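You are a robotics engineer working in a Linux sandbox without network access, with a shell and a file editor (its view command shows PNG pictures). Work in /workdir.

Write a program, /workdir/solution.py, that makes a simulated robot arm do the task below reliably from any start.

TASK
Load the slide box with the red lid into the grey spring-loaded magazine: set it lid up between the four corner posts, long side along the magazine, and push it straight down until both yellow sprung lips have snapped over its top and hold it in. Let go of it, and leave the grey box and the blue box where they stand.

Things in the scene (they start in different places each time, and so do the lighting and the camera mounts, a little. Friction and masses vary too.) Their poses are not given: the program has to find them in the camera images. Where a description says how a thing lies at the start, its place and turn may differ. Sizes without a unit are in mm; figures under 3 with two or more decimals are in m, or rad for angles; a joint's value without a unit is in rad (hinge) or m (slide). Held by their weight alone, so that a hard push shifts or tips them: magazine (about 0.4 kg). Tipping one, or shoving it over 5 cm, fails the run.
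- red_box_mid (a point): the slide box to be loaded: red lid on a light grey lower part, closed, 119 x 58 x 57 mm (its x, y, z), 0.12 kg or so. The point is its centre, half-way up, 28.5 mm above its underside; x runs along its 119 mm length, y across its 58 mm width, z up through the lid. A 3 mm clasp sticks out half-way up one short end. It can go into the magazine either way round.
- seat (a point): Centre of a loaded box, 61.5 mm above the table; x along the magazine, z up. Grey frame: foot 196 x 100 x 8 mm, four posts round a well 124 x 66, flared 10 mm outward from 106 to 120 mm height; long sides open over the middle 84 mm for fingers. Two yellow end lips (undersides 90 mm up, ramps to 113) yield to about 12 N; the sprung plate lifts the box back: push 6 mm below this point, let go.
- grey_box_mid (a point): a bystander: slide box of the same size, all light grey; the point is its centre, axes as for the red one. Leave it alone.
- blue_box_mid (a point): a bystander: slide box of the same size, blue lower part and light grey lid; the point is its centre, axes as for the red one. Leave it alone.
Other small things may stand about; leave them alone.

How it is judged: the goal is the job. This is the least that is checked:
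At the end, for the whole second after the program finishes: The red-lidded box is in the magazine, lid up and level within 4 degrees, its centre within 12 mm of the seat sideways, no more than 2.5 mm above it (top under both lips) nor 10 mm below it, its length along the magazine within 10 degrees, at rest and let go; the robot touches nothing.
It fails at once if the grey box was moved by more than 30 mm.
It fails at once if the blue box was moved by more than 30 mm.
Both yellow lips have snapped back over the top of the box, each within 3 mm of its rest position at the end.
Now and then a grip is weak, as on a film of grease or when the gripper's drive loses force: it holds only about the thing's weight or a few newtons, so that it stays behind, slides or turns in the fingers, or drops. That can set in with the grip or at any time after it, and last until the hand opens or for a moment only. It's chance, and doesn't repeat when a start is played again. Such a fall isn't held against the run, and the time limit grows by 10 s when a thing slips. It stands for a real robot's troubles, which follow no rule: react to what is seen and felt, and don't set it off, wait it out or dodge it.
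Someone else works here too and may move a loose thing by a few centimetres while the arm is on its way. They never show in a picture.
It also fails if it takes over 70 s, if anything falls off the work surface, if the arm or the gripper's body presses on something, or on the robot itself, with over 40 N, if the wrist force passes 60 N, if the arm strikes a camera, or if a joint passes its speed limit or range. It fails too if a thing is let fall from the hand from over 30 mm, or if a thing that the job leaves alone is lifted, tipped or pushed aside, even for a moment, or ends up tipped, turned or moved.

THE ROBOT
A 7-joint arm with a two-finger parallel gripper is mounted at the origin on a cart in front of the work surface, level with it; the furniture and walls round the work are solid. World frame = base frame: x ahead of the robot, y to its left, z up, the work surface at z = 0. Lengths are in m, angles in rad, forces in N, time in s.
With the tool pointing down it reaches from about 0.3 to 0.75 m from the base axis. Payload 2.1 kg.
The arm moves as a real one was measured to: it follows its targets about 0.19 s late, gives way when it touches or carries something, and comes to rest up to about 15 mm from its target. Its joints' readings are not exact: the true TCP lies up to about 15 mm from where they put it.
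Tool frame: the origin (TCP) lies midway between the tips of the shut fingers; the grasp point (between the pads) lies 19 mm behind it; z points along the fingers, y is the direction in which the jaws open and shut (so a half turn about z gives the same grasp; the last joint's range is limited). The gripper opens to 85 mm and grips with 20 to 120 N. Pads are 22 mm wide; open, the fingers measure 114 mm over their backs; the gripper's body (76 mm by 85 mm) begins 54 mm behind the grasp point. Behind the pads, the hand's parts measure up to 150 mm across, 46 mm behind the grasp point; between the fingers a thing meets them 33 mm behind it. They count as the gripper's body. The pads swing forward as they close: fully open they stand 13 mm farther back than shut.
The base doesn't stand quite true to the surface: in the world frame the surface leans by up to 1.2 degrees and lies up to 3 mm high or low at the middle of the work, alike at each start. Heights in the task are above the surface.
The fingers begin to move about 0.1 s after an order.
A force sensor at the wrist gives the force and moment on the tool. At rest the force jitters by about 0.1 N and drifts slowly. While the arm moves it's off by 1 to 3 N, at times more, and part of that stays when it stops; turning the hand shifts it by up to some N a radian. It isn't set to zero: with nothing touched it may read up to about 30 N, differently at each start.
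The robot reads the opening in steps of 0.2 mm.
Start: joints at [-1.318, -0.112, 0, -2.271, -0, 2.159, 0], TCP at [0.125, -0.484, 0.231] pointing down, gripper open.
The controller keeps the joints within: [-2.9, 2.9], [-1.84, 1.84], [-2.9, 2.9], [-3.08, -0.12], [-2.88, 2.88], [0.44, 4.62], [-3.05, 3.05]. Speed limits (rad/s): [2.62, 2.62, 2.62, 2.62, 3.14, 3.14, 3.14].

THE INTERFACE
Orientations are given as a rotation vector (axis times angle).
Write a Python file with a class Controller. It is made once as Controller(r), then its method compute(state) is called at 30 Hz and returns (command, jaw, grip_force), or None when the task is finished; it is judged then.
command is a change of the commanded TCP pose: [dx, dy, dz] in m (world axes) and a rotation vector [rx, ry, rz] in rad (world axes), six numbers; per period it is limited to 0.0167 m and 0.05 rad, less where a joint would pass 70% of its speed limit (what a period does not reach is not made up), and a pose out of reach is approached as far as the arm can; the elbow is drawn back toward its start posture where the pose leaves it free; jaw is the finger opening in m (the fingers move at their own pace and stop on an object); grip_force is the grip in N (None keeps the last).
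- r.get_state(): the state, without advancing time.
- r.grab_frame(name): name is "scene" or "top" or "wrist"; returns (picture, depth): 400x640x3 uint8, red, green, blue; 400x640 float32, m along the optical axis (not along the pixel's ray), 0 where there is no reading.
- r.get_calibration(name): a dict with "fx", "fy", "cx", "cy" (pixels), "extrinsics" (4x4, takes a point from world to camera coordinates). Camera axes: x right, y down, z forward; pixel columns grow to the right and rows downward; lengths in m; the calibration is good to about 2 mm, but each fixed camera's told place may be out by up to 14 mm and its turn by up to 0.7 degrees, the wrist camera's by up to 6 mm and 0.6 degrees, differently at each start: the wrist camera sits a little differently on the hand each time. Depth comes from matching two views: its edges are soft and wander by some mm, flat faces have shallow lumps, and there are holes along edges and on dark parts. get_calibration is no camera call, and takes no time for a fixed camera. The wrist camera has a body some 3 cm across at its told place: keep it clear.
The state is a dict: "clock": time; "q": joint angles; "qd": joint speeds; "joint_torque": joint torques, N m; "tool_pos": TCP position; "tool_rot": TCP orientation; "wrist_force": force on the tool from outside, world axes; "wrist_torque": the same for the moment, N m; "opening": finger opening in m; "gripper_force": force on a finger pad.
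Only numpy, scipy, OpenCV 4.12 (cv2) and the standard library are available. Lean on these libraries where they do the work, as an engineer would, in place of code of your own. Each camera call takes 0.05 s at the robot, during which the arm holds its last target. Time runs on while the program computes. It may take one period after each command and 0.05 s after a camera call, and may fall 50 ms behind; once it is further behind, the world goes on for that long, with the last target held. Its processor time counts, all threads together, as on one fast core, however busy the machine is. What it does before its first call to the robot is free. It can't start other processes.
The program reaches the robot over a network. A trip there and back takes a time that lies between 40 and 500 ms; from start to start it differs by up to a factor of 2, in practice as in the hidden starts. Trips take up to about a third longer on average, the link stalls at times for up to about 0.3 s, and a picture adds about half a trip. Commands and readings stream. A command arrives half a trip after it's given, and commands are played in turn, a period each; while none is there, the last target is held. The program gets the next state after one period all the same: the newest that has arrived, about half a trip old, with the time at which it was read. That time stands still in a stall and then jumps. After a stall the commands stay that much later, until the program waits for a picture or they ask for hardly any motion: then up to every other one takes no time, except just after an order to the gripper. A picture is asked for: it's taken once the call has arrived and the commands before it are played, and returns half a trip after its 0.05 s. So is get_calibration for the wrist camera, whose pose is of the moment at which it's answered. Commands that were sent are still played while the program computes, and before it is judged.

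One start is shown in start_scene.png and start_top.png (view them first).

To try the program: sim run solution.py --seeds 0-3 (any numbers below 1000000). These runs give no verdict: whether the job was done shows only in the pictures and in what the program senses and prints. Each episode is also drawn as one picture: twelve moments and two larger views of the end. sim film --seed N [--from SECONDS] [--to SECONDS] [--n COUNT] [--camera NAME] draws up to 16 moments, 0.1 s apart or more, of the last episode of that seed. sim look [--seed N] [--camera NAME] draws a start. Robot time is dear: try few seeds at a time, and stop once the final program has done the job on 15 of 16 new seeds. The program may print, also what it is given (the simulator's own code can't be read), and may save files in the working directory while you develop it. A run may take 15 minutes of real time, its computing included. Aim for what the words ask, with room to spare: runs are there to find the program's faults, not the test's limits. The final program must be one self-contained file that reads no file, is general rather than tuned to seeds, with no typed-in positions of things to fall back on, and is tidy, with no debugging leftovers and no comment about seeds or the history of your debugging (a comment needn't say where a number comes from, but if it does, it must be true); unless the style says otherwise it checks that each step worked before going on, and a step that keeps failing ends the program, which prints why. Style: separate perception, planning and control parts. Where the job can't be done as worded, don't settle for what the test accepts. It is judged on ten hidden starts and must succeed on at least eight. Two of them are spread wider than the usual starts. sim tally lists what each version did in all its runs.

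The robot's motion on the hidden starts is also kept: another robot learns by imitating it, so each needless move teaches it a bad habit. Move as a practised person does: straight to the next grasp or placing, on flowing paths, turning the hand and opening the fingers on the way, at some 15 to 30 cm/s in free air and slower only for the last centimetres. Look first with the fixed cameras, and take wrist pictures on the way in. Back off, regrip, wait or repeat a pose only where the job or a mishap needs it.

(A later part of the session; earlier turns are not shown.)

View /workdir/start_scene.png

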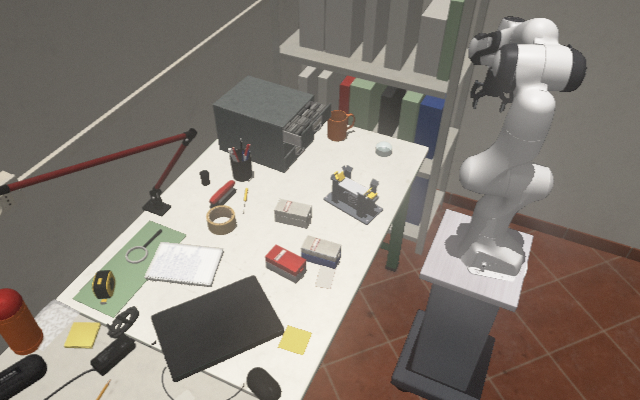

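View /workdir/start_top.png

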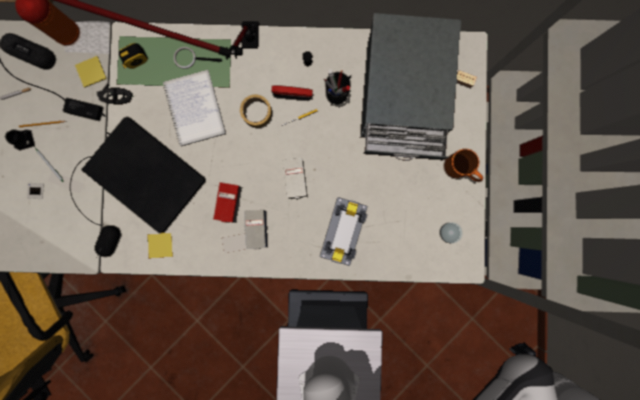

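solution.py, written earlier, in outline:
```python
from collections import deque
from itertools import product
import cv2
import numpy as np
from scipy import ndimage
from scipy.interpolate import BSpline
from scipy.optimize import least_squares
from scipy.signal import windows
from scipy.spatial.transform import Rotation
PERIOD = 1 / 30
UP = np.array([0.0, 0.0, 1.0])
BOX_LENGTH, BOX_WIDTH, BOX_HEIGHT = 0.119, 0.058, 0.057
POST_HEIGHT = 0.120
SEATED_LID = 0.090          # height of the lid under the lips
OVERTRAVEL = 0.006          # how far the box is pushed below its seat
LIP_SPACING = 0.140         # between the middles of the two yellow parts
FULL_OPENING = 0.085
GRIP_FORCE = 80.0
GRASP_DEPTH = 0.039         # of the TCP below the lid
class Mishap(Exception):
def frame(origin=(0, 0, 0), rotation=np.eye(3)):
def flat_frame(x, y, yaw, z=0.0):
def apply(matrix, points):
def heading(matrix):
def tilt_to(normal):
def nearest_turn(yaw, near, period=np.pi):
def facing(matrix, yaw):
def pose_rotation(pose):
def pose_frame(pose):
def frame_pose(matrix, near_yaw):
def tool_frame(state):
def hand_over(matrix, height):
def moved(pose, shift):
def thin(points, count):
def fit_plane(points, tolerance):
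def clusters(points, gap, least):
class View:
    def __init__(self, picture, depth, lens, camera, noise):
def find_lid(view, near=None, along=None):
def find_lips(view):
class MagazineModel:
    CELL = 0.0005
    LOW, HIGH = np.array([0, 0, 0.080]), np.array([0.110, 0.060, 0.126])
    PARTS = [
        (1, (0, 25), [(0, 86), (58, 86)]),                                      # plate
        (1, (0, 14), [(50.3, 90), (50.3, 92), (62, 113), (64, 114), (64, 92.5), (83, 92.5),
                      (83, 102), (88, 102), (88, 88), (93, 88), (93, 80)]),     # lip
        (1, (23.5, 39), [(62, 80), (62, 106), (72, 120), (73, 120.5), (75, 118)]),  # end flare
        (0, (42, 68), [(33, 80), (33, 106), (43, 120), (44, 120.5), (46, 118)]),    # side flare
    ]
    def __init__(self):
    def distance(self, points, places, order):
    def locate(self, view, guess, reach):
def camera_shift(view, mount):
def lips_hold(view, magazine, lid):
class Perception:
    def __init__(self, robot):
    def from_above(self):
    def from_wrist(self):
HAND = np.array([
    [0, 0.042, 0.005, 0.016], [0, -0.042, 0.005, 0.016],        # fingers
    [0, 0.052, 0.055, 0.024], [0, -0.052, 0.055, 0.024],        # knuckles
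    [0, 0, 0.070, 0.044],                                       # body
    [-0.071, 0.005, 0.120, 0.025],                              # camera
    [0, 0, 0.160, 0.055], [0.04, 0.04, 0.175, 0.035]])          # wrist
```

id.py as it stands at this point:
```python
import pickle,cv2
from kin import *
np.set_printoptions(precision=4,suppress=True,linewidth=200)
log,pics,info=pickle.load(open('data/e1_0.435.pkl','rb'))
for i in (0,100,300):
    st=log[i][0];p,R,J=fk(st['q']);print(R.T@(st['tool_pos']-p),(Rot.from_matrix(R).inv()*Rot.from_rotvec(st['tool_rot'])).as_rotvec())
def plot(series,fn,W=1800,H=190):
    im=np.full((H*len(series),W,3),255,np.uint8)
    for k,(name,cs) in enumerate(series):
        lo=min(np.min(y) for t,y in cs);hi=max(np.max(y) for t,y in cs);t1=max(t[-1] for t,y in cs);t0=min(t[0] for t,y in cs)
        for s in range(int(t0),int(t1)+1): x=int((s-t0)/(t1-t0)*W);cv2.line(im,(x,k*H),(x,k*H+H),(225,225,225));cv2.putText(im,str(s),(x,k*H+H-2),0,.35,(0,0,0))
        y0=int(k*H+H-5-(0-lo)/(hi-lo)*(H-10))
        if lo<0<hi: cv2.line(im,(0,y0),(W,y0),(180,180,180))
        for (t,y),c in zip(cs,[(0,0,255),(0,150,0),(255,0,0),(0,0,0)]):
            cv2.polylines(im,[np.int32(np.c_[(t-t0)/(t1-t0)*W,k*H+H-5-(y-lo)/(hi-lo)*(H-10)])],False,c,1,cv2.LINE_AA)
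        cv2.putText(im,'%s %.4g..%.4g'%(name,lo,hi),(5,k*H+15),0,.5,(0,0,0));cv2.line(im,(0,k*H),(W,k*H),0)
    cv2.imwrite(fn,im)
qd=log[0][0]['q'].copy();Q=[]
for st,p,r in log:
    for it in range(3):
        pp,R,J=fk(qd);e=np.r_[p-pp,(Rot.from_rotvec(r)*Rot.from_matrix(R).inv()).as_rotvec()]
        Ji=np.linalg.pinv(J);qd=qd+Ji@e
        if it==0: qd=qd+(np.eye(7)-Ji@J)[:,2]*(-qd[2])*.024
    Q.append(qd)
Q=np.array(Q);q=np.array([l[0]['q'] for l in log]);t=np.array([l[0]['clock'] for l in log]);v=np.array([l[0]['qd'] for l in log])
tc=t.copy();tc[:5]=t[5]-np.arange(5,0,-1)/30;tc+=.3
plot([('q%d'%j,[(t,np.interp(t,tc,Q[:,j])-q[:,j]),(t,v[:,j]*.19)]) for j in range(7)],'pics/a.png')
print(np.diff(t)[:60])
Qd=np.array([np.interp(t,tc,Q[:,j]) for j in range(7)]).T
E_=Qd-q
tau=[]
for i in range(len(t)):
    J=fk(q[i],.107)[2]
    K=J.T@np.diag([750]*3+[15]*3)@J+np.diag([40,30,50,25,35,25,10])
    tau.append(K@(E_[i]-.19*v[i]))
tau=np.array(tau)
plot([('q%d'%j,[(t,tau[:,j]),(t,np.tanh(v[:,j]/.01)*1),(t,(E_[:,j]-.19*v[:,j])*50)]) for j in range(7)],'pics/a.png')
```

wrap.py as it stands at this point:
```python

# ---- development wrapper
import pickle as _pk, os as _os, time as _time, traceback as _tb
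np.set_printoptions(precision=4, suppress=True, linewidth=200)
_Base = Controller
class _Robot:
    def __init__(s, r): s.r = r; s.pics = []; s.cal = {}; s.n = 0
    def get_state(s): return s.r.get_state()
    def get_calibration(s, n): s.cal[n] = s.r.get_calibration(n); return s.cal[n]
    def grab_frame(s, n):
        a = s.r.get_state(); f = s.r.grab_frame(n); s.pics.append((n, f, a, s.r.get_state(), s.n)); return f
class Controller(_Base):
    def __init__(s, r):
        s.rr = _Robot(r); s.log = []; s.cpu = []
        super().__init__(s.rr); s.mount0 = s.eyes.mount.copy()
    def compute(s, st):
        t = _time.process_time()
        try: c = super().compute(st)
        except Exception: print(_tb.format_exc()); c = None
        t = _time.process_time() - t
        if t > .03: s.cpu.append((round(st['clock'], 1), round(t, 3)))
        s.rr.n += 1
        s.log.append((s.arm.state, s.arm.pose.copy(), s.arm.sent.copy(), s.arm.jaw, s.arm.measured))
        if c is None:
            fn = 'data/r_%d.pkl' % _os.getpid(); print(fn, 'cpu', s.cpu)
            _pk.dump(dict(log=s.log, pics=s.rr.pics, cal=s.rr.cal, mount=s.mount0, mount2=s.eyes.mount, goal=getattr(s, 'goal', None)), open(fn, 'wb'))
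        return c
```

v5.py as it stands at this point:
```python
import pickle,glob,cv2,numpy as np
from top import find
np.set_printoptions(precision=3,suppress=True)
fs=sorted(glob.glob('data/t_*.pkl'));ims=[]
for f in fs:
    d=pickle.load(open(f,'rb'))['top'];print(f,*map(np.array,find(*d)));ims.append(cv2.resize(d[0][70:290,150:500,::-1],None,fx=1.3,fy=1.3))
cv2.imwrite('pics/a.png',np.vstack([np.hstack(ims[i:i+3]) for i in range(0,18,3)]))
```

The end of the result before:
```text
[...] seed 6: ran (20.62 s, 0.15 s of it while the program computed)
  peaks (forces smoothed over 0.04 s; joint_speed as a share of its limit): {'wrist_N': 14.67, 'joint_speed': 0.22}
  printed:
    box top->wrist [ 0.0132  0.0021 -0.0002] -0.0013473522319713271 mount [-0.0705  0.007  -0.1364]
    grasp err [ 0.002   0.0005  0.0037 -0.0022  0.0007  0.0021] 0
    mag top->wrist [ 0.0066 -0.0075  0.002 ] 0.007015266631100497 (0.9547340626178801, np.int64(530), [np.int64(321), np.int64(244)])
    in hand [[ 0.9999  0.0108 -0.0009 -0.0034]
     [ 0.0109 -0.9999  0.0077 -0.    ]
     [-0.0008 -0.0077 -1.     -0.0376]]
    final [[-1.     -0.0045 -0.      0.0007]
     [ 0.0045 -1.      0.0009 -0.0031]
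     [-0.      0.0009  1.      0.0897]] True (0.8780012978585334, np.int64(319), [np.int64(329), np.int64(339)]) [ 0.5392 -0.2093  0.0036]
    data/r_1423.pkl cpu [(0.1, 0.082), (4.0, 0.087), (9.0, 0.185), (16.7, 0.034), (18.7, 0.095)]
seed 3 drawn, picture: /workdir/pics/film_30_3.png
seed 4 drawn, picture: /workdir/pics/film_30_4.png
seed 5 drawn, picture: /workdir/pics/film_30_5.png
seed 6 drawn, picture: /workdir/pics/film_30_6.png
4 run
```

```bash
cd /workdir; cat > pl.py <<'E'
import pickle,sys,cv2,numpy as np
def plot(series,fn,W=1500,H=150):
    im=np.full((H*len(series),W,3),255,np.uint8)
    for k,(name,cs) in enumerate(series):
        lo=min(np.min(y) for t,y in cs);hi=max(np.max(y) for t,y in cs)+1e-9;t1=max(t[-1] for t,y in cs);t0=min(t[0] for t,y in cs)
        for s in range(int(t0),int(t1)+1): x=int((s-t0)/(t1-t0)*W);cv2.line(im,(x,k*H),(x,k*H+H),(225,225,225));cv2.putText(im,str(s),(x,k*H+H-2),0,.35,(0,0,0))
        y0=int(k*H+H-5-(0-lo)/(hi-lo)*(H-10))
        if lo<0<hi: cv2.line(im,(0,y0),(W,y0),(180,180,180))
        for (t,y),c in zip(cs,[(0,0,255),(0,150,0),(255,0,0),(0,0,0)]):
            cv2.polylines(im,[np.int32(np.c_[(t-t0)/(t1-t0)*W,k*H+H-5-(y-lo)/(hi-lo)*(H-10)])],False,c,1,cv2.LINE_AA)
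        cv2.putText(im,'%s %.4g..%.4g'%(name,lo,hi),(5,k*H+15),0,.5,(0,0,0));cv2.line(im,(0,k*H),(W,k*H),0)
    cv2.imwrite(fn,im)
def sheet(fs,fn,sel=None):
    rows=[]
    for f in fs:
        D=pickle.load(open(f,'rb'));ims=[cv2.resize(p[1][0][...,::-1],(480,300)) for p in D['pics']]
        ims=([ims[i] for i in sel if i<len(ims)] if sel else ims[1:]);ims=(ims+[ims[0]*0]*4)[:4];rows.append(np.hstack(ims))
    cv2.imwrite(fn,np.vstack(rows))
E
cat > t1.py <<'E'
from pl import *
from solution import *
np.set_printoptions(precision=1,suppress=True,linewidth=200)
sheet(['data/r_%d.pkl'%k for k in (1415,1417,1420,1423)],'pics/a.png')
for k in (1415,1423):
    D=pickle.load(open('data/r_%d.pkl'%k,'rb'));g=D['goal'];G=np.linalg.inv(pose_frame(g));i0=D['pics'][2][4];f0=D['log'][i0][0]['wrist_force']
    for i in range(i0,len(D['log']),4):
        st,pose,sent,jaw,m=D['log'][i]
        print(i,'%.2f'%st['clock'],'sent',apply(G,sent[:3])*1e3,'meas',apply(G,m[:3])*1e3,np.degrees(m-g)[3:],'F',G[:3,:3]@(st['wrist_force']-f0),'%.1f %.1f'%(st['opening']*1e3,st['gripper_force']))
E
python3 t1.py
```

View /workdir/pics/a.png

```text
247 9.72 sent [  11.6    7.  -140.1] meas [   4.     4.7 -135.4] [1.8 0.3 0.8] F [0. 0. 0.] 57.4 87.5
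251 9.96 sent [  11.2    6.6 -138.2] meas [   4.2    4.6 -135.5] [1.8 0.2 0.7] F [-0.1  0.1 -0. ] 57.4 87.5
255 10.09 sent [   9.6    4.8 -130.2] meas [   4.1    4.8 -135.4] [1.8 0.2 0.7] F [-0.  -0.  -0.1] 57.4 87.5
259 10.22 sent [   8.     2.9 -119.4] meas [   4.1    4.8 -135.5] [1.8 0.2 0.7] F [ 0.1 -0.  -0.2] 57.4 87.5
263 10.36 sent [   7.5    2.3 -110.5] meas [   4.3    4.7 -135.5] [1.8 0.2 0.7] F [-0.2  0.2 -0. ] 57.4 87.5
267 10.49 sent [   7.2    2.2 -102.5] meas [   6.     4.9 -134.4] [ 1.7 -0.   0.4] F [-0.7  0.3 -1. ] 57.4 87.5
271 10.62 sent [  6.2   2.1 -94.5] meas [   7.4    3.2 -127.4] [ 1.4 -0.5 -0.1] F [0.  0.6 0.4] 57.4 87.5
275 10.76 sent [  4.9   2.3 -87.3] meas [   6.7   -0.2 -116.2] [ 1.2 -0.6 -0.3] F [ 0.  -0.4  0.8] 57.4 87.5
279 10.89 sent [  3.5   2.7 -82.7] meas [   5.6   -1.8 -106. ] [ 1.1 -0.5 -0.4] F [-0.1 -0.2  0.6] 57.4 87.5
283 11.02 sent [  2.3   3.1 -79.9] meas [  4.7  -1.7 -98.4] [ 1.1 -0.4 -0.5] F [ 0.2  0.1 -0. ] 57.4 87.5
287 11.16 sent [  1.3   3.4 -77.2] meas [  3.8  -1.3 -90.7] [ 1.  -0.3 -0.5] F [-0.1 -0.1  0.3] 57.4 87.5
291 11.29 sent [  0.6   3.7 -74.5] meas [  2.8  -1.3 -84.1] [ 1.  -0.2 -0.5] F [-0.4 -0.   0.6] 57.4 87.5
295 11.42 sent [  0.1   4.  -71.8] meas [  1.1  -0.9 -80. ] [ 0.8 -0.  -0.3] F [-0.4 -0.  -0.3] 57.4 87.4
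299 11.57 sent [ -0.2   4.1 -69.1] meas [  1.3  -0.4 -79.2] [ 0.5 -0.1 -0.1] F [-0.8 -1.  -2.7] 57.4 87.6
303 11.69 sent [ -0.5   4.2 -66.4] meas [  1.5  -0.  -78.7] [ 0.3 -0.2  0. ] F [-0.3 -1.  -3.4] 57.4 87.5
307 11.83 sent [ -0.9   4.1 -63.8] meas [  1.6   0.4 -77.7] [-0.1 -0.3  0.2] F [-0.3 -0.5 -3.7] 57.4 87.5
311 11.96 sent [ -1.2   4.  -61.1] meas [  1.2   0.8 -76.6] [-0.3 -0.4  0.2] F [ 0.1 -0.9 -3.9] 57.4 87.6
315 12.09 sent [ -1.5   3.7 -58.4] meas [  1.    1.2 -74.9] [-0.5 -0.4  0.2] F [ 0.1 -0.4 -4.5] 57.4 87.6
319 12.22 sent [ -1.7   3.4 -55.8] meas [  0.9   1.5 -72.9] [-0.6 -0.5  0.2] F [-0.2 -0.3 -5. ] 57.4 87.6
323 12.36 sent [ -1.9   3.  -53.1] meas [  0.8   1.8 -70.9] [-0.6 -0.4  0.2] F [ 0.3 -0.1 -5.2] 57.4 87.6
327 12.49 sent [ -2.1   2.6 -50.5] meas [  0.7   2.  -68.9] [-0.6 -0.4  0.2] F [ 0.3 -0.1 -5.6] 57.4 87.6
331 12.62 sent [ -2.3   2.1 -47.8] meas [  0.7   2.2 -66.9] [-0.6 -0.4  0.1] F [ 0.1  0.2 -5.8] 57.4 87.7
335 12.76 sent [ -2.4   1.6 -45.1] meas [ -0.1   1.9 -64. ] [-0.5 -0.2  0.1] F [ 0.3  0.5 -2.1] 57.4 87.8
339 12.89 sent [ -2.2   1.3 -42.5] meas [ -0.8   1.5 -58.2] [-0.4  0.   0.1] F [ 0.6  0.3 -3.4] 57.4 87.8
343 13.03 sent [ -2.    0.9 -39.8] meas [ -0.8   1.4 -55.2] [-0.3  0.1  0.1] F [ 0.8  0.3 -4.1] 57.4 87.8
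347 13.16 sent [ -1.8   0.6 -37.2] meas [ -0.8   1.3 -53.6] [-0.3  0.1  0. ] F [ 0.4  0.3 -4.2] 57.4 87.8
351 13.30 sent [ -1.6   0.3 -34.5] meas [ -0.8   1.3 -51.9] [-0.3  0.1  0. ] F [ 0.1  0.5 -4.4] 57.4 87.8
355 13.43 sent [ -1.5   0.  -31.9] meas [ -0.8   1.3 -49.6] [-0.2  0.2  0. ] F [ 0.4  0.5 -4.7] 57.4 87.8
359 13.56 sent [ -1.3  -0.3 -29.2] meas [ -0.7   1.2 -47.3] [-0.2  0.2  0. ] F [-0.1  0.2 -4.4] 57.4 87.8
363 13.69 sent [ -1.2  -0.5 -26.6] meas [ -0.7   1.2 -44.8] [-0.2  0.3  0. ] F [-0.3  0.2 -5.3] 57.4 87.8
367 13.82 sent [ -1.   -0.8 -23.9] meas [ -0.6   1.1 -42.3] [-0.1  0.3  0. ] F [-0.3  0.5 -5.6] 57.4 87.8
371 13.96 sent [ -0.9  -1.  -21.3] meas [ -0.2   1.2 -40.4] [-0.2  0.2  0.1] F [-0.7 -0.4 -7.5] 57.4 88.0
375 14.09 sent [ -1.   -1.3 -18.6] meas [  0.5   1.2 -40. ] [-0.2  0.   0.1] F [-1.2 -0.4 -7.8] 57.4 88.1
379 14.23 sent [ -1.2  -1.5 -15.9] meas [  0.6   1.2 -38.8] [-0.2 -0.1  0.1] F [-0.7 -0.3 -8. ] 57.4 88.1
383 14.37 sent [ -1.4  -1.7 -13.3] meas [  0.6   1.2 -36.8] [-0.3 -0.1  0.1] F [-0.5 -0.1 -8.4] 57.4 88.1
387 14.49 sent [ -1.6  -1.9 -10.6] meas [  0.7   1.1 -34.4] [-0.2 -0.2  0.1] F [ 0.8  0.1 -4.9] 57.4 88.0
391 14.63 sent [-1.8 -2.1 -7.9] meas [  0.7   1.  -30.2] [-0.2 -0.1  0.1] F [-0.8  0.8 -6.2] 57.4 88.2
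395 14.76 sent [-2.  -2.3 -5.3] meas [  0.7   0.9 -26.8] [-0.2 -0.1  0.1] F [-0.1 -0.  -6.6] 57.4 88.1
399 14.89 sent [-2.2 -2.4 -2.6] meas [  0.5   0.7 -23.2] [-0.1 -0.   0.1] F [ 0.2  0.6 -6.4] 57.4 88.2
403 15.03 sent [-2.3 -2.5  0. ] meas [  0.6   0.7 -20.4] [-0.1 -0.   0.1] F [-0.3  0.4 -6.6] 57.4 88.2
407 15.17 sent [-2.5 -2.6  2.7] meas [  0.6   0.6 -18.7] [-0.1 -0.   0.1] F [ 0.1  0.1 -7.5] 57.4 88.2
411 15.29 sent [-2.7 -2.7  5.4] meas [  0.6   0.6 -16.9] [-0.1 -0.   0.1] F [-0.1  0.2 -7.6] 57.4 88.1
415 15.43 sent [-2.9 -2.8  8.1] meas [  0.6   0.5 -14.5] [-0.1 -0.   0.1] F [ 0.2  0.2 -7.6] 57.4 88.1
419 15.57 sent [-3.  -2.8 10.7] meas [  0.6   0.5 -12. ] [-0.1 -0.   0.1] F [ 0.2  0.2 -7.6] 57.4 88.2
423 15.69 sent [-3.2 -2.9 13.4] meas [ 0.7  0.4 -9.8] [-0.1 -0.   0.1] F [ 0.5 -0.1 -8.4] 57.4 88.3
427 15.83 sent [-3.4 -2.9 16.1] meas [ 0.7  0.2 -6.4] [-0.  -0.1  0.1] F [ 0.5 -0.6 -8.6] 57.4 88.3
431 15.96 sent [-3.6 -2.9 18.7] meas [ 0.7  0.2 -4.5] [-0.  -0.1  0.1] F [-0.2 -0.3 -9.8] 57.4 88.2
435 16.10 sent [-3.8 -2.8 21.4] meas [ 0.7  0.1 -3.9] [-0.  -0.1  0.1] F [ -0.2  -0.5 -10.1] 57.4 88.2
439 16.23 sent [-4.  -2.8 24.1] meas [ 0.6  0.1 -3. ] [-0.  -0.1  0.1] F [ -0.2  -0.4 -11.3] 57.4 88.3
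443 16.37 sent [-4.2 -2.7 25.4] meas [ 0.7  0.1 -1.4] [-0.  -0.1  0.1] F [ -0.6  -0.7 -12.2] 57.4 88.5
447 16.49 sent [-4.2 -2.7 25.4] meas [ 0.7 -0.  -0.1] [-0.  -0.2  0.1] F [ -0.8  -0.9 -12.9] 57.4 88.6
451 16.62 sent [-4.2 -2.7 25.4] meas [ 0.7 -0.   1.2] [-0.  -0.2  0.1] F [ -0.9  -1.3 -13.9] 57.4 88.7
455 16.76 sent [-4.2 -2.7 25.4] meas [ 0.7 -0.1  2.4] [-0.  -0.2  0.1] F [ -0.9  -1.2 -14.4] 57.4 88.7
459 16.89 sent [-4.2 -2.7 25.4] meas [ 0.7 -0.1  2.7] [-0.  -0.2  0.1] F [ -1.4  -1.4 -14.3] 57.4 88.7
463 17.48 sent [-1.2 -1.1 11.8] meas [ 0.7 -0.1  2.7] [-0.  -0.2  0. ] F [ -1.2  -1.2 -14.5] 57.4 88.8
467 17.61 sent [ 0.7 -0.1  2.7] meas [ 0.7 -0.1  2.7] [-0.  -0.2  0. ] F [ -1.2  -1.2 -14.5] 57.4 88.8
471 17.75 sent [ 0.7 -0.1  2.7] meas [ 0.7 -0.1  2.7] [-0.  -0.2  0. ] F [ -1.2  -1.2 -14.5] 57.4 88.8
475 17.88 sent [ 0.7 -0.1  2.6] meas [ 0.9 -0.   2.5] [-0.  -0.2  0.1] F [-0.4 -0.1 -0.8] 62.2 0.0
479 18.02 sent [ 0.7 -0.1 -0.9] meas [ 0.8 -0.3  2.8] [-0.  -0.2  0.1] F [-0.3  0.2 -1.4] 80.3 0.0
483 18.14 sent [  0.7  -0.1 -16.1] meas [ 0.9 -0.4  2.8] [ 0.  -0.2  0.1] F [-0.   0.3 -1.3] 85.1 0.0
487 18.28 sent [  0.7  -0.1 -39.3] meas [ 0.9 -0.5  2.8] [ 0.  -0.2  0.1] F [-0.   0.2 -1.4] 85.1 0.0
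491 18.42 sent [  0.7  -0.1 -63.3] meas [ 0.9 -0.5  2.8] [ 0.  -0.2  0.1] F [-0.1  0.2 -1.5] 85.1 0.0
495 18.54 sent [  0.7  -0.1 -87.3] meas [ 1.7 -0.2  1.2] [-0.1 -0.3  0.1] F [ 0.1 -0.1 -0.5] 85.1 0.0
499 18.67 sent [   0.7   -0.1 -110.2] meas [ 2.9  0.3 -8.9] [-0.  -0.3  0.1] F [-0.7 -0.7 -0.1] 85.1 0.0
503 18.81 sent [   0.7   -0.1 -124.3] meas [  4.8   1.6 -32.8] [-0.  -0.3  0.2] F [-0.  -0.  -0.2] 85.1 0.0
507 18.94 sent [   0.7   -0.1 -127.3] meas [  5.7   2.5 -60.4] [-0.1 -0.4  0.1] F [ 0.4 -0.2 -1.9] 85.1 0.0
511 19.07 sent [   0.7   -0.1 -127.3] meas [  5.4   2.5 -87.2] [-0.2 -0.6  0.1] F [ 0.5  0.1 -1.5] 85.1 0.0
241 9.37 sent [  -2.5    0.1 -142.8] meas [  -9.9    1.6 -137.3] [ 1.5  0.7 -1.6] F [0. 0. 0.] 57.4 87.5
245 9.59 sent [  -2.   -0. -141.] meas [  -8.7    1.7 -138.4] [ 1.4  0.6 -1.5] F [ 0.  -0.  -0.1] 57.4 87.5
249 9.72 sent [   1.1   -0.6 -133.3] meas [  -8.7    1.8 -138.5] [ 1.4  0.5 -1.5] F [-0.1 -0.1 -0.2] 57.4 87.5
253 9.86 sent [   4.9   -1.3 -122.4] meas [  -8.7    1.7 -138.5] [ 1.4  0.6 -1.5] F [-0.1 -0.   0. ] 57.4 87.5
257 9.99 sent [   6.1   -1.4 -113.2] meas [  -8.5    1.  -138.3] [ 1.5  0.6 -1.5] F [-0.3 -0.2 -0.2] 57.4 87.5
261 10.12 sent [   5.8   -1.1 -105.2] meas [  -6.9   -0.6 -135.9] [ 1.4  0.5 -1.2] F [-0.4 -0.3 -1.1] 57.4 87.5
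265 10.26 sent [  5.   -0.4 -97.1] meas [  -2.3   -2.4 -128.5] [ 1.2  0.1 -0.8] F [ 0.1 -0.3 -0.5] 57.4 87.5
269 10.39 sent [  4.3   0.6 -89.6] meas [   1.4   -3.9 -117.6] [ 1.1  0.  -0.5] F [-0.7 -0.2  0.5] 57.4 87.6
273 10.53 sent [  3.6   1.6 -84.3] meas [   2.7   -4.  -107. ] [ 1.1  0.1 -0.4] F [ 0.1 -0.8  0.2] 57.4 87.6
277 10.66 sent [  2.9   2.4 -81.2] meas [  2.6  -2.9 -98.4] [ 1.1  0.2 -0.5] F [-0.3  0.1 -0.3] 57.4 87.6
281 10.79 sent [  2.4   2.9 -78.5] meas [  2.   -1.8 -91.1] [ 1.   0.2 -0.5] F [-0.3  0.   0.1] 57.4 87.6
285 10.93 sent [  2.    3.2 -75.9] meas [  1.4  -1.2 -84.9] [ 1.   0.1 -0.6] F [-0.4 -0.2 -0.3] 57.4 87.6
289 11.06 sent [  1.8   3.4 -73.2] meas [  0.8  -0.6 -80.6] [ 0.9  0.1 -0.4] F [-0.5 -0.3 -0.1] 57.4 87.6
293 11.19 sent [  1.6   3.5 -70.5] meas [  1.   -0.1 -78.6] [ 0.6 -0.  -0.2] F [-1.1 -0.6 -3.1] 57.4 87.7
297 11.32 sent [  1.3   3.5 -67.8] meas [  1.3   0.1 -78.2] [ 0.4 -0.1  0. ] F [-0.8 -0.7 -3.5] 57.4 87.7
301 11.46 sent [  0.9   3.4 -65.2] meas [  1.7   0.4 -77.4] [ 0.2 -0.3  0.3] F [-0.6 -0.8 -4.3] 57.4 87.8
305 11.59 sent [  0.5   3.3 -62.5] meas [  2.    0.6 -76.6] [-0.  -0.4  0.5] F [-0.3 -0.4 -4.3] 57.4 87.8
309 11.72 sent [  0.    3.1 -59.9] meas [  1.6   0.9 -75.4] [-0.2 -0.5  0.6] F [-0.1 -0.6 -4.7] 57.4 87.8
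313 11.86 sent [ -0.3   2.9 -57.2] meas [  1.3   1.1 -73.7] [-0.3 -0.6  0.7] F [-0.1 -0.3 -5. ] 57.4 87.8
317 11.99 sent [ -0.6   2.6 -54.5] meas [  1.1   1.2 -71.8] [-0.3 -0.6  0.8] F [-0.4 -0.1 -5.1] 57.4 87.8
321 12.12 sent [ -0.8   2.3 -51.9] meas [  0.9   1.4 -69.7] [-0.3 -0.6  0.8] F [-0.3 -0.1 -5.5] 57.4 87.9
325 12.25 sent [ -1.    2.  -49.2] meas [  0.7   1.4 -67.8] [-0.3 -0.5  0.8] F [-0.1  0.1 -5.7] 57.4 87.9
329 12.39 sent [ -1.1   1.7 -46.6] meas [  0.5   1.4 -65.8] [-0.3 -0.4  0.7] F [-0.3  0.  -6.5] 57.4 87.9
333 12.53 sent [ -1.1   1.5 -43.9] meas [ -0.6   1.1 -61.8] [-0.2 -0.1  0.5] F [ 0.6 -0.3 -2.2] 57.4 87.8
337 12.66 sent [ -0.9   1.3 -41.3] meas [ -1.    0.9 -56.2] [-0.1  0.   0.4] F [ 0.   0.2 -4.1] 57.4 88.0
341 12.79 sent [ -0.6   1.1 -38.6] meas [ -1.1   0.7 -53.6] [-0.1  0.1  0.3] F [-0.2  0.2 -4.4] 57.4 88.0
345 12.93 sent [ -0.4   0.9 -35.9] meas [ -1.1   0.6 -52.3] [-0.   0.1  0.1] F [-0.3 -0.1 -4.6] 57.4 88.0
349 13.06 sent [ -0.1   0.9 -33.3] meas [ -1.1   0.4 -50.6] [-0.   0.2  0. ] F [-0.1  0.  -4.3] 57.4 88.0
353 13.19 sent [  0.2   0.8 -30.6] meas [ -1.1   0.3 -48.3] [ 0.   0.2 -0.1] F [-0.6 -0.3 -4.7] 57.4 88.0
357 13.32 sent [  0.4   0.8 -28. ] meas [ -0.9   0.2 -45.8] [ 0.   0.2 -0.1] F [-0.4  0.3 -4.9] 57.4 88.0
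361 13.46 sent [  0.6   0.8 -25.3] meas [ -0.6   0.1 -43.3] [ 0.   0.2 -0.1] F [-0.8 -0.2 -5.1] 57.4 88.0
365 13.59 sent [  0.7   0.8 -22.6] meas [ -0.4   0.1 -40.9] [ 0.   0.1 -0.1] F [-0.9 -0.2 -5.7] 57.4 88.0
369 13.72 sent [  0.8   0.8 -20. ] meas [ -0.    0.1 -38.9] [ 0.   0.1 -0.1] F [-0.8  0.  -7.8] 57.4 88.1
373 13.86 sent [  0.7   0.8 -17.3] meas [  0.4   0.1 -38.6] [ 0.   0.  -0.1] F [-1.1  0.  -8.5] 57.4 88.2
377 13.99 sent [  0.5   0.9 -14.6] meas [  0.8   0.1 -37.9] [ 0.  -0.1 -0.1] F [-1.3 -0.2 -8.4] 57.4 88.2
381 14.12 sent [  0.3   1.  -11.9] meas [  1.1   0.1 -35.8] [ 0.  -0.1 -0.1] F [-1.2 -0.3 -8.8] 57.4 88.2
385 14.26 sent [ 0.   1.  -9.3] meas [  1.3   0.1 -33.1] [ 0.  -0.1 -0.1] F [-0.2 -0.3 -7. ] 57.4 88.0
389 14.39 sent [-0.3  1.1 -6.6] meas [  1.4  -0.  -28.7] [-0.  -0.1 -0.1] F [-0.7 -0.2 -6.9] 57.4 88.2
393 14.53 sent [-0.6  1.2 -3.9] meas [  1.3  -0.2 -24.7] [ 0.  -0.1 -0.1] F [-0.9 -0.4 -7.3] 57.4 88.2
397 14.66 sent [-1.   1.3 -1.3] meas [  1.3  -0.3 -21. ] [ 0.  -0.1 -0.1] F [-0.6 -0.1 -7.1] 57.4 88.4
401 14.79 sent [-1.3  1.4  1.4] meas [  1.3  -0.3 -18.9] [ 0.  -0.1 -0.1] F [-0.8 -0.6 -7.5] 57.4 88.4
405 14.93 sent [-1.6  1.6  4.1] meas [  1.2  -0.4 -17.4] [ 0.  -0.1 -0.1] F [-0.6 -0.7 -7.7] 57.4 88.4
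409 15.06 sent [-1.9  1.8  6.8] meas [  1.2  -0.5 -15.5] [ 0.  -0.1 -0.1] F [-0.4 -0.5 -7.8] 57.4 88.4
413 15.19 sent [-2.1  2.   9.4] meas [  1.2  -0.5 -13.2] [ 0.  -0.1 -0.1] F [-0.1 -0.9 -7.9] 57.4 88.4
417 15.32 sent [-2.4  2.2 12.1] meas [  1.2  -0.6 -10.7] [ 0.  -0.1 -0.1] F [-0.3 -0.9 -8.1] 57.4 88.4
421 15.46 sent [-2.7  2.4 14.8] meas [ 1.2 -0.7 -8.4] [ 0.  -0.1 -0. ] F [-0.5 -1.1 -8.9] 57.4 88.3
425 15.59 sent [-3.   2.7 17.5] meas [ 1.1 -0.8 -5. ] [ 0.  -0.1 -0. ] F [-0.3 -1.1 -8.9] 57.4 88.5
429 15.72 sent [-3.2  3.  20.1] meas [ 1.  -0.8 -3.6] [ 0.  -0.1 -0. ] F [ -0.4  -1.7 -10. ] 57.4 88.5
433 15.86 sent [-3.5  3.3 22.8] meas [ 1.  -0.9 -3.1] [ 0.  -0.1 -0. ] F [ -0.4  -1.7 -10.4] 57.4 88.5
437 15.99 sent [-3.7  3.5 24.8] meas [ 1.  -0.9 -2. ] [ 0.  -0.1 -0. ] F [ -0.5  -1.8 -11.2] 57.4 88.6
441 16.12 sent [-3.7  3.5 24.8] meas [ 1.  -0.9 -0.6] [ 0.  -0.2 -0. ] F [ -1.   -1.8 -12.5] 57.4 88.7
445 16.26 sent [-3.7  3.5 24.8] meas [ 1.  -1.   0.8] [ 0.  -0.2 -0. ] F [ -0.8  -2.  -13.2] 57.4 88.8
449 16.39 sent [-3.7  3.5 24.8] meas [ 0.9 -1.   1.9] [ 0.  -0.2 -0. ] F [ -1.2  -1.9 -13.8] 57.4 88.8
453 16.52 sent [-3.7  3.5 24.8] meas [ 0.9 -1.   2.1] [ 0.  -0.2 -0. ] F [ -1.1  -2.  -13.9] 57.4 88.8
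457 16.66 sent [-3.7  3.5 24.8] meas [ 1.  -1.1  2.1] [ 0.  -0.2 -0. ] F [ -1.2  -2.1 -13.9] 57.4 88.8
461 17.05 sent [ 1.  -1.   2.1] meas [ 1.  -1.   2.1] [ 0.  -0.2 -0. ] F [ -1.2  -2.1 -14. ] 57.4 88.9
465 17.33 sent [ 1.  -1.   2.1] meas [ 1.  -1.   2.1] [ 0.  -0.2 -0. ] F [ -1.1  -2.1 -13.9] 57.4 88.9
469 17.47 sent [ 1.  -1.   2.1] meas [ 1.1 -1.1  2. ] [ 0.  -0.2 -0. ] F [ 0.4 -0.1 -1.9] 60.9 0.0
473 17.60 sent [ 1.  -1.   0.3] meas [ 0.8 -1.6  2.7] [ 0.1 -0.1 -0. ] F [-0.3 -0.1 -1. ] 79.2 0.0
477 17.73 sent [  1.   -1.  -11.7] meas [ 0.8 -1.7  2.7] [ 0.2 -0.2 -0. ] F [-0.1 -0.2 -0.9] 85.1 0.0
481 17.87 sent [  1.   -1.  -33.9] meas [ 0.8 -1.8  2.7] [ 0.2 -0.2 -0. ] F [-0.2 -0.2 -0.9] 85.1 0.0
485 18.00 sent [  1.   -1.  -57.9] meas [ 0.9 -1.8  2.7] [ 0.2 -0.2 -0. ] F [-0.3 -0.2 -0.9] 85.1 0.0
489 18.13 sent [  1.   -1.  -81.9] meas [ 1.8 -1.8  0.9] [ 0.1 -0.3  0. ] F [-0.1 -0.1 -0.2] 85.1 0.0
493 18.27 sent [   1.    -1.  -105.4] meas [  3.7  -1.6 -10.4] [ 0.1 -0.5  0. ] F [-0.2  0.1  0.5] 85.1 0.0
497 18.40 sent [   1.    -1.  -122.6] meas [  5.7  -1.3 -33.5] [ 0.1 -0.5  0. ] F [ 0.7 -0.1 -1.1] 85.1 0.0
501 18.53 sent [   1.    -1.  -127.7] meas [  6.7  -1.1 -61.3] [ 0.2 -0.7  0. ] F [-0.4 -1.  -1.1] 85.1 0.0
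505 18.67 sent [   1.    -1.  -127.9] meas [  6.4  -1.1 -88.1] [ 0.2 -0.8  0. ] F [ 0.1  0.2 -1.2] 85.1 0.0
```

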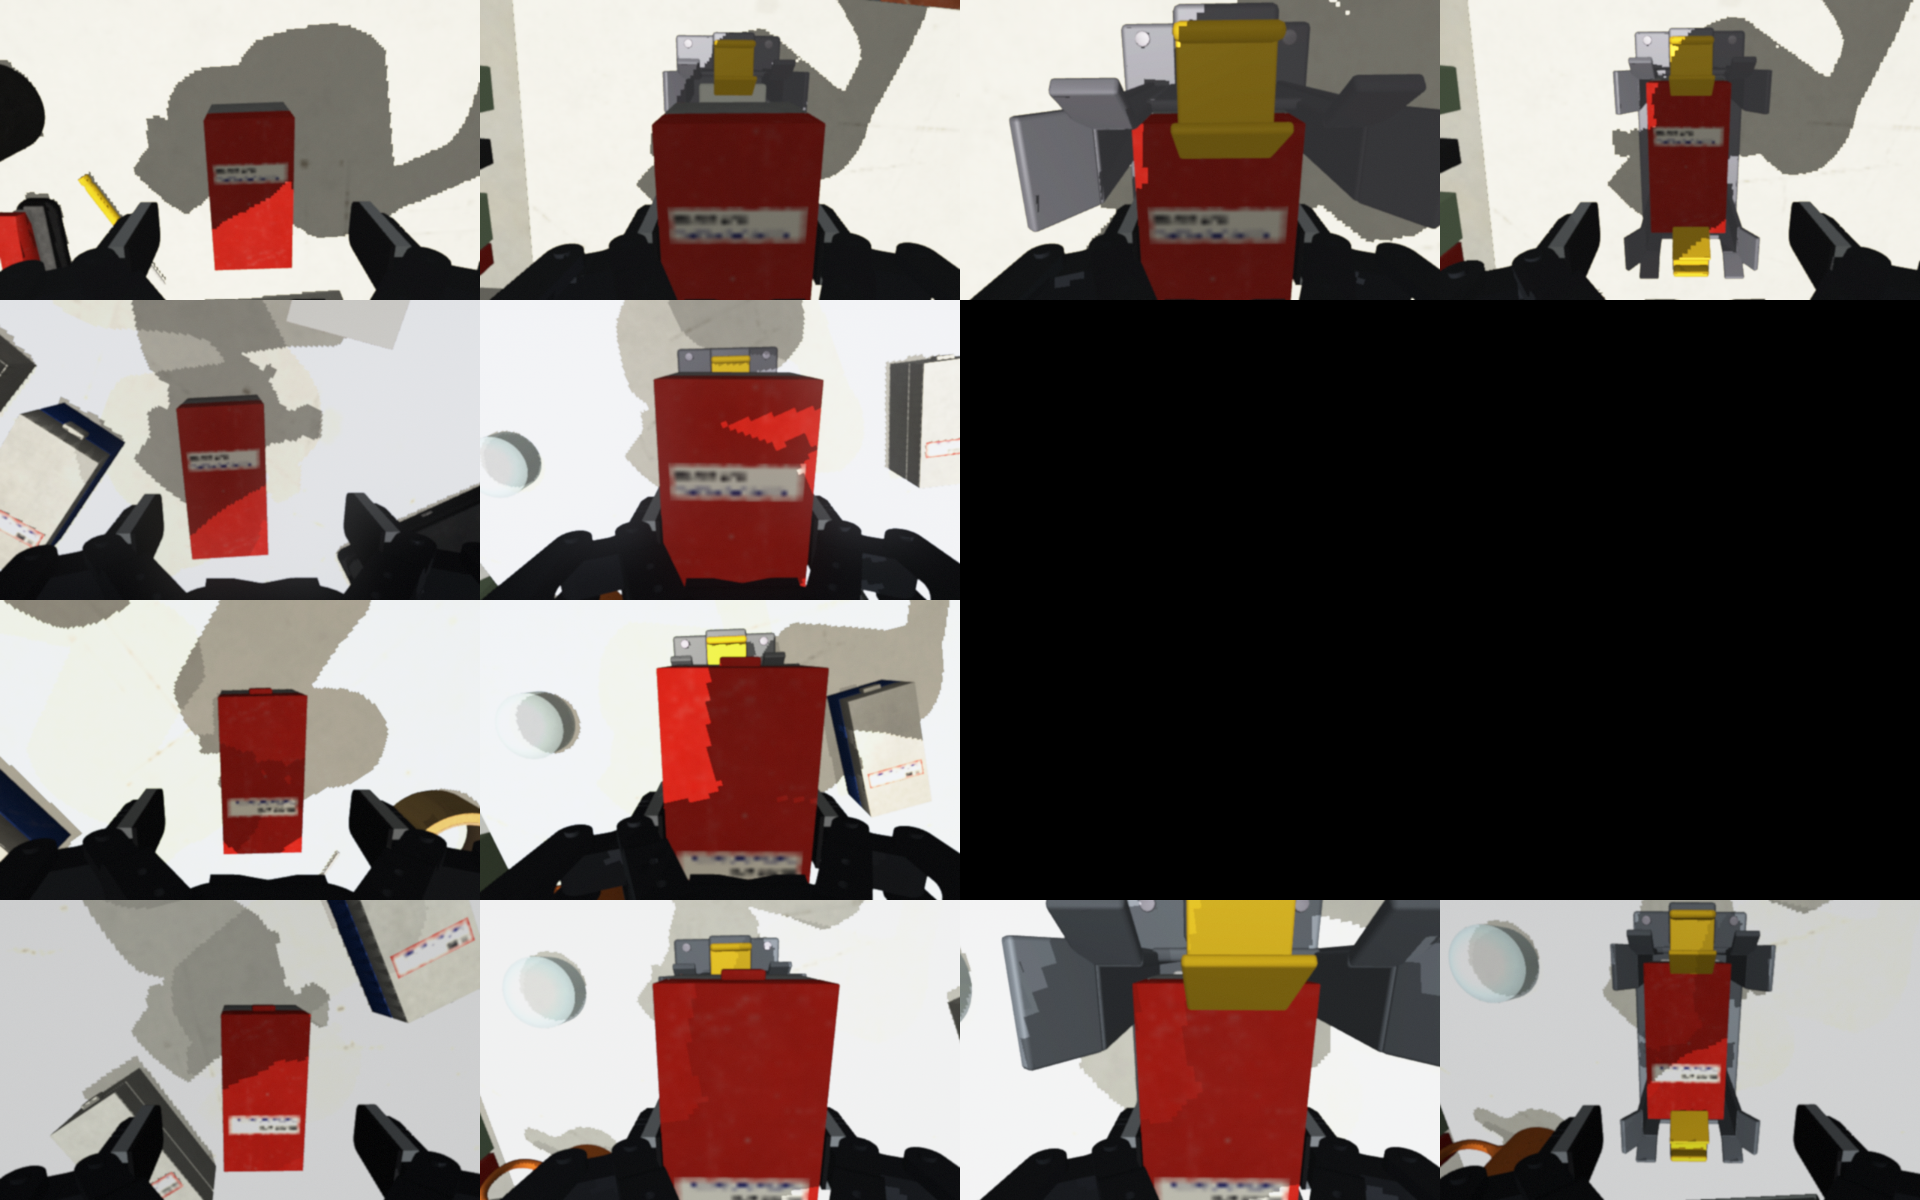

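```bash
cd /workdir; (cat solution.py; cat <<'E'
class Controller(Controller):
    def run(self):
        arm=self.arm
        view = self.eyes.from_above(); lid=find_lid(view); P=Planner(view,lid)
        A=np.r_[.6,.25,.16,0,0,.3];B=np.r_[.5,-.15,.2,0,0,-.2]
        for g,lead in ((A,0),(B,0),(A,.1),(B,.1),(A,.18),(B,.18)):
            p=P.transit(arm.pose,g,HAND)
            p=p+lead/PERIOD*np.gradient(np.vstack([p[0],p,p[-1]]),axis=0)[1:-1];p=np.vstack([p,g])
            yield from arm.follow(p)
            k=len(self.log)
            yield from arm.hold(1.0)
            self.eyes.from_wrist(); a,b=self.rr.pics[-1][2:4]; trip=(b['clock']-a['clock']-.05)/1.5
            print('lead',lead,'trip %.2f'%trip, 'rest',(b['tool_pos']-g[:3])*1e3)
            n=int(round(trip*30))
            for i in range(k+n-3,k+30,2): print('  %.2f'%((i-k-n)/30),((self.log[i][0]['tool_pos']-b['tool_pos'])*1e3).round(1))
E
cat wrap.py) > exp2.py; sim run exp2.py --seeds 7
```

```text
seed 7: ran (25.44 s, 0.05 s of it while the program computed)
  peaks (forces smoothed over 0.04 s; joint_speed as a share of its limit): {'wrist_N': 2.13, 'joint_speed': 0.24}
  printed:
    lead 0 trip 0.26 rest [ 1.0799 -2.3514 -7.6478]
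      -0.10 [-10.3   1.3  11.7]
      -0.03 [-8.8  3.3  6.2]
      0.03 [-7.6  3.3  3.5]
      0.10 [-6.1  2.3  2.1]
      0.17 [-5.   1.4  2.1]
      0.23 [-3.7  0.8  2.4]
      0.30 [-2.7  0.4  2.6]
      0.37 [-1.9  0.   2.6]
      0.43 [-1.4 -0.3  2.4]
      0.50 [-1.1 -0.4  2.1]
      0.57 [-1.  -0.3  1.9]
      0.63 [-0.9 -0.3  1.5]
      0.70 [-0.8 -0.3  1.2]
    lead 0 trip 0.26 rest [-3.5258 -1.9912  0.0516]
      -0.10 [ 1.8 -1.1  5.6]
      -0.03 [ 0.4 -1.6  2.9]
      0.03 [-0.3 -1.2  0.9]
      0.10 [-0.5 -1.1  0.2]
      0.17 [-0.5 -1.1 -0.1]
      0.23 [-0.4 -1.  -0. ]
      0.30 [-0.3 -0.8 -0. ]
      0.37 [-0.2 -0.5 -0. ]
      0.43 [-0.1 -0.2  0. ]
      0.50 [ 0.   0.1 -0. ]
      0.57 [ 0.   0.2 -0. ]
      0.63 [ 0.   0.2 -0. ]
      0.70 [ 0.   0.1 -0. ]
    lead 0.1 trip 0.42 rest [-1.7541 -3.9981 -5.2048]
      -0.10 [-4.7  5.5 -0.7]
      -0.03 [-4.3  5.3 -0.4]
      0.03 [-3.2  4.4  0.2]
      0.10 [-2.5  3.5  0.5]
      0.17 [-1.9  2.9  0.6]
      0.23 [-1.6  2.4  0.7]
      0.30 [-1.4  2.1  0.7]
      0.37 [-1.3  2.1  0.6]
      0.43 [-1.3  2.   0.5]
      0.50 [-1.2  2.   0.4]
    lead 0.1 trip 0.28 rest [-3.7338 -1.73   -1.5521]
      -0.10 [-0.7 -4.1  2.3]
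      -0.03 [-1.  -3.1  0.5]
      0.03 [-0.7 -1.7 -0. ]
      0.10 [-0.3 -0.8 -0.1]
      0.17 [ 0.   0.2 -0. ]
      0.23 [ 0.1  0.5 -0. ]
      0.30 [0.2 0.6 0. ]
      0.37 [0.1 0.5 0. ]
      0.43 [0.1 0.3 0. ]
      0.50 [0.1 0.1 0. ]
      0.57 [ 0.  0. -0.]
      0.63 [-0. -0.  0.]
      0.70 [-0. -0. -0.]
    lead 0.18 trip 0.26 rest [-0.6159 -3.146  -7.3865]
      -0.10 [-6.9  9.  -3. ]
      -0.03 [-5.4  5.  -3.8]
      0.03 [-3.7  3.2 -2.8]
      0.10 [-2.1  2.1 -1.4]
      0.17 [-1.   1.8 -0.3]
      0.23 [-0.6  1.7  0.4]
      0.30 [-0.5  1.7  0.7]
      0.37 [-0.5  1.7  0.6]
      0.43 [-0.6  1.8  0.6]
      0.50 [-0.6  1.8  0.5]
      0.57 [-0.6  1.7  0.4]
      0.63 [-0.5  1.4  0.3]
      0.70 [-0.5  1.2  0.2]
    lead 0.18 trip 0.26 rest [-4.0415 -1.9447 -5.119 ]
      -0.10 [-2.1 -7.6  0.9]
      -0.03 [-1.4 -4.1 -0.1]
      0.03 [-0.5 -1.5  0. ]
      0.10 [0.1 0.2 0. ]
      0.17 [0.3 0.8 0. ]
      0.23 [0.3 0.9 0. ]
      0.30 [0.2 0.7 0. ]
      0.37 [0.1 0.4 0. ]
      0.43 [0.  0.1 0. ]
      0.50 [-0. -0.  0.]
      0.57 [-0.  -0.1  0. ]
      0.63 [-0.  -0.1  0. ]
      0.70 [-0.  -0.1  0. ]
    data/r_1533.pkl cpu [(0.1, 0.102), (5.4, 0.07), (9.0, 0.059), (12.6, 0.059), (16.4, 0.053), (20.0, 0.044), (23.6, 0.04)]
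seed 7 drawn, picture: /workdir/pics/film_31_7.png
1 run
```

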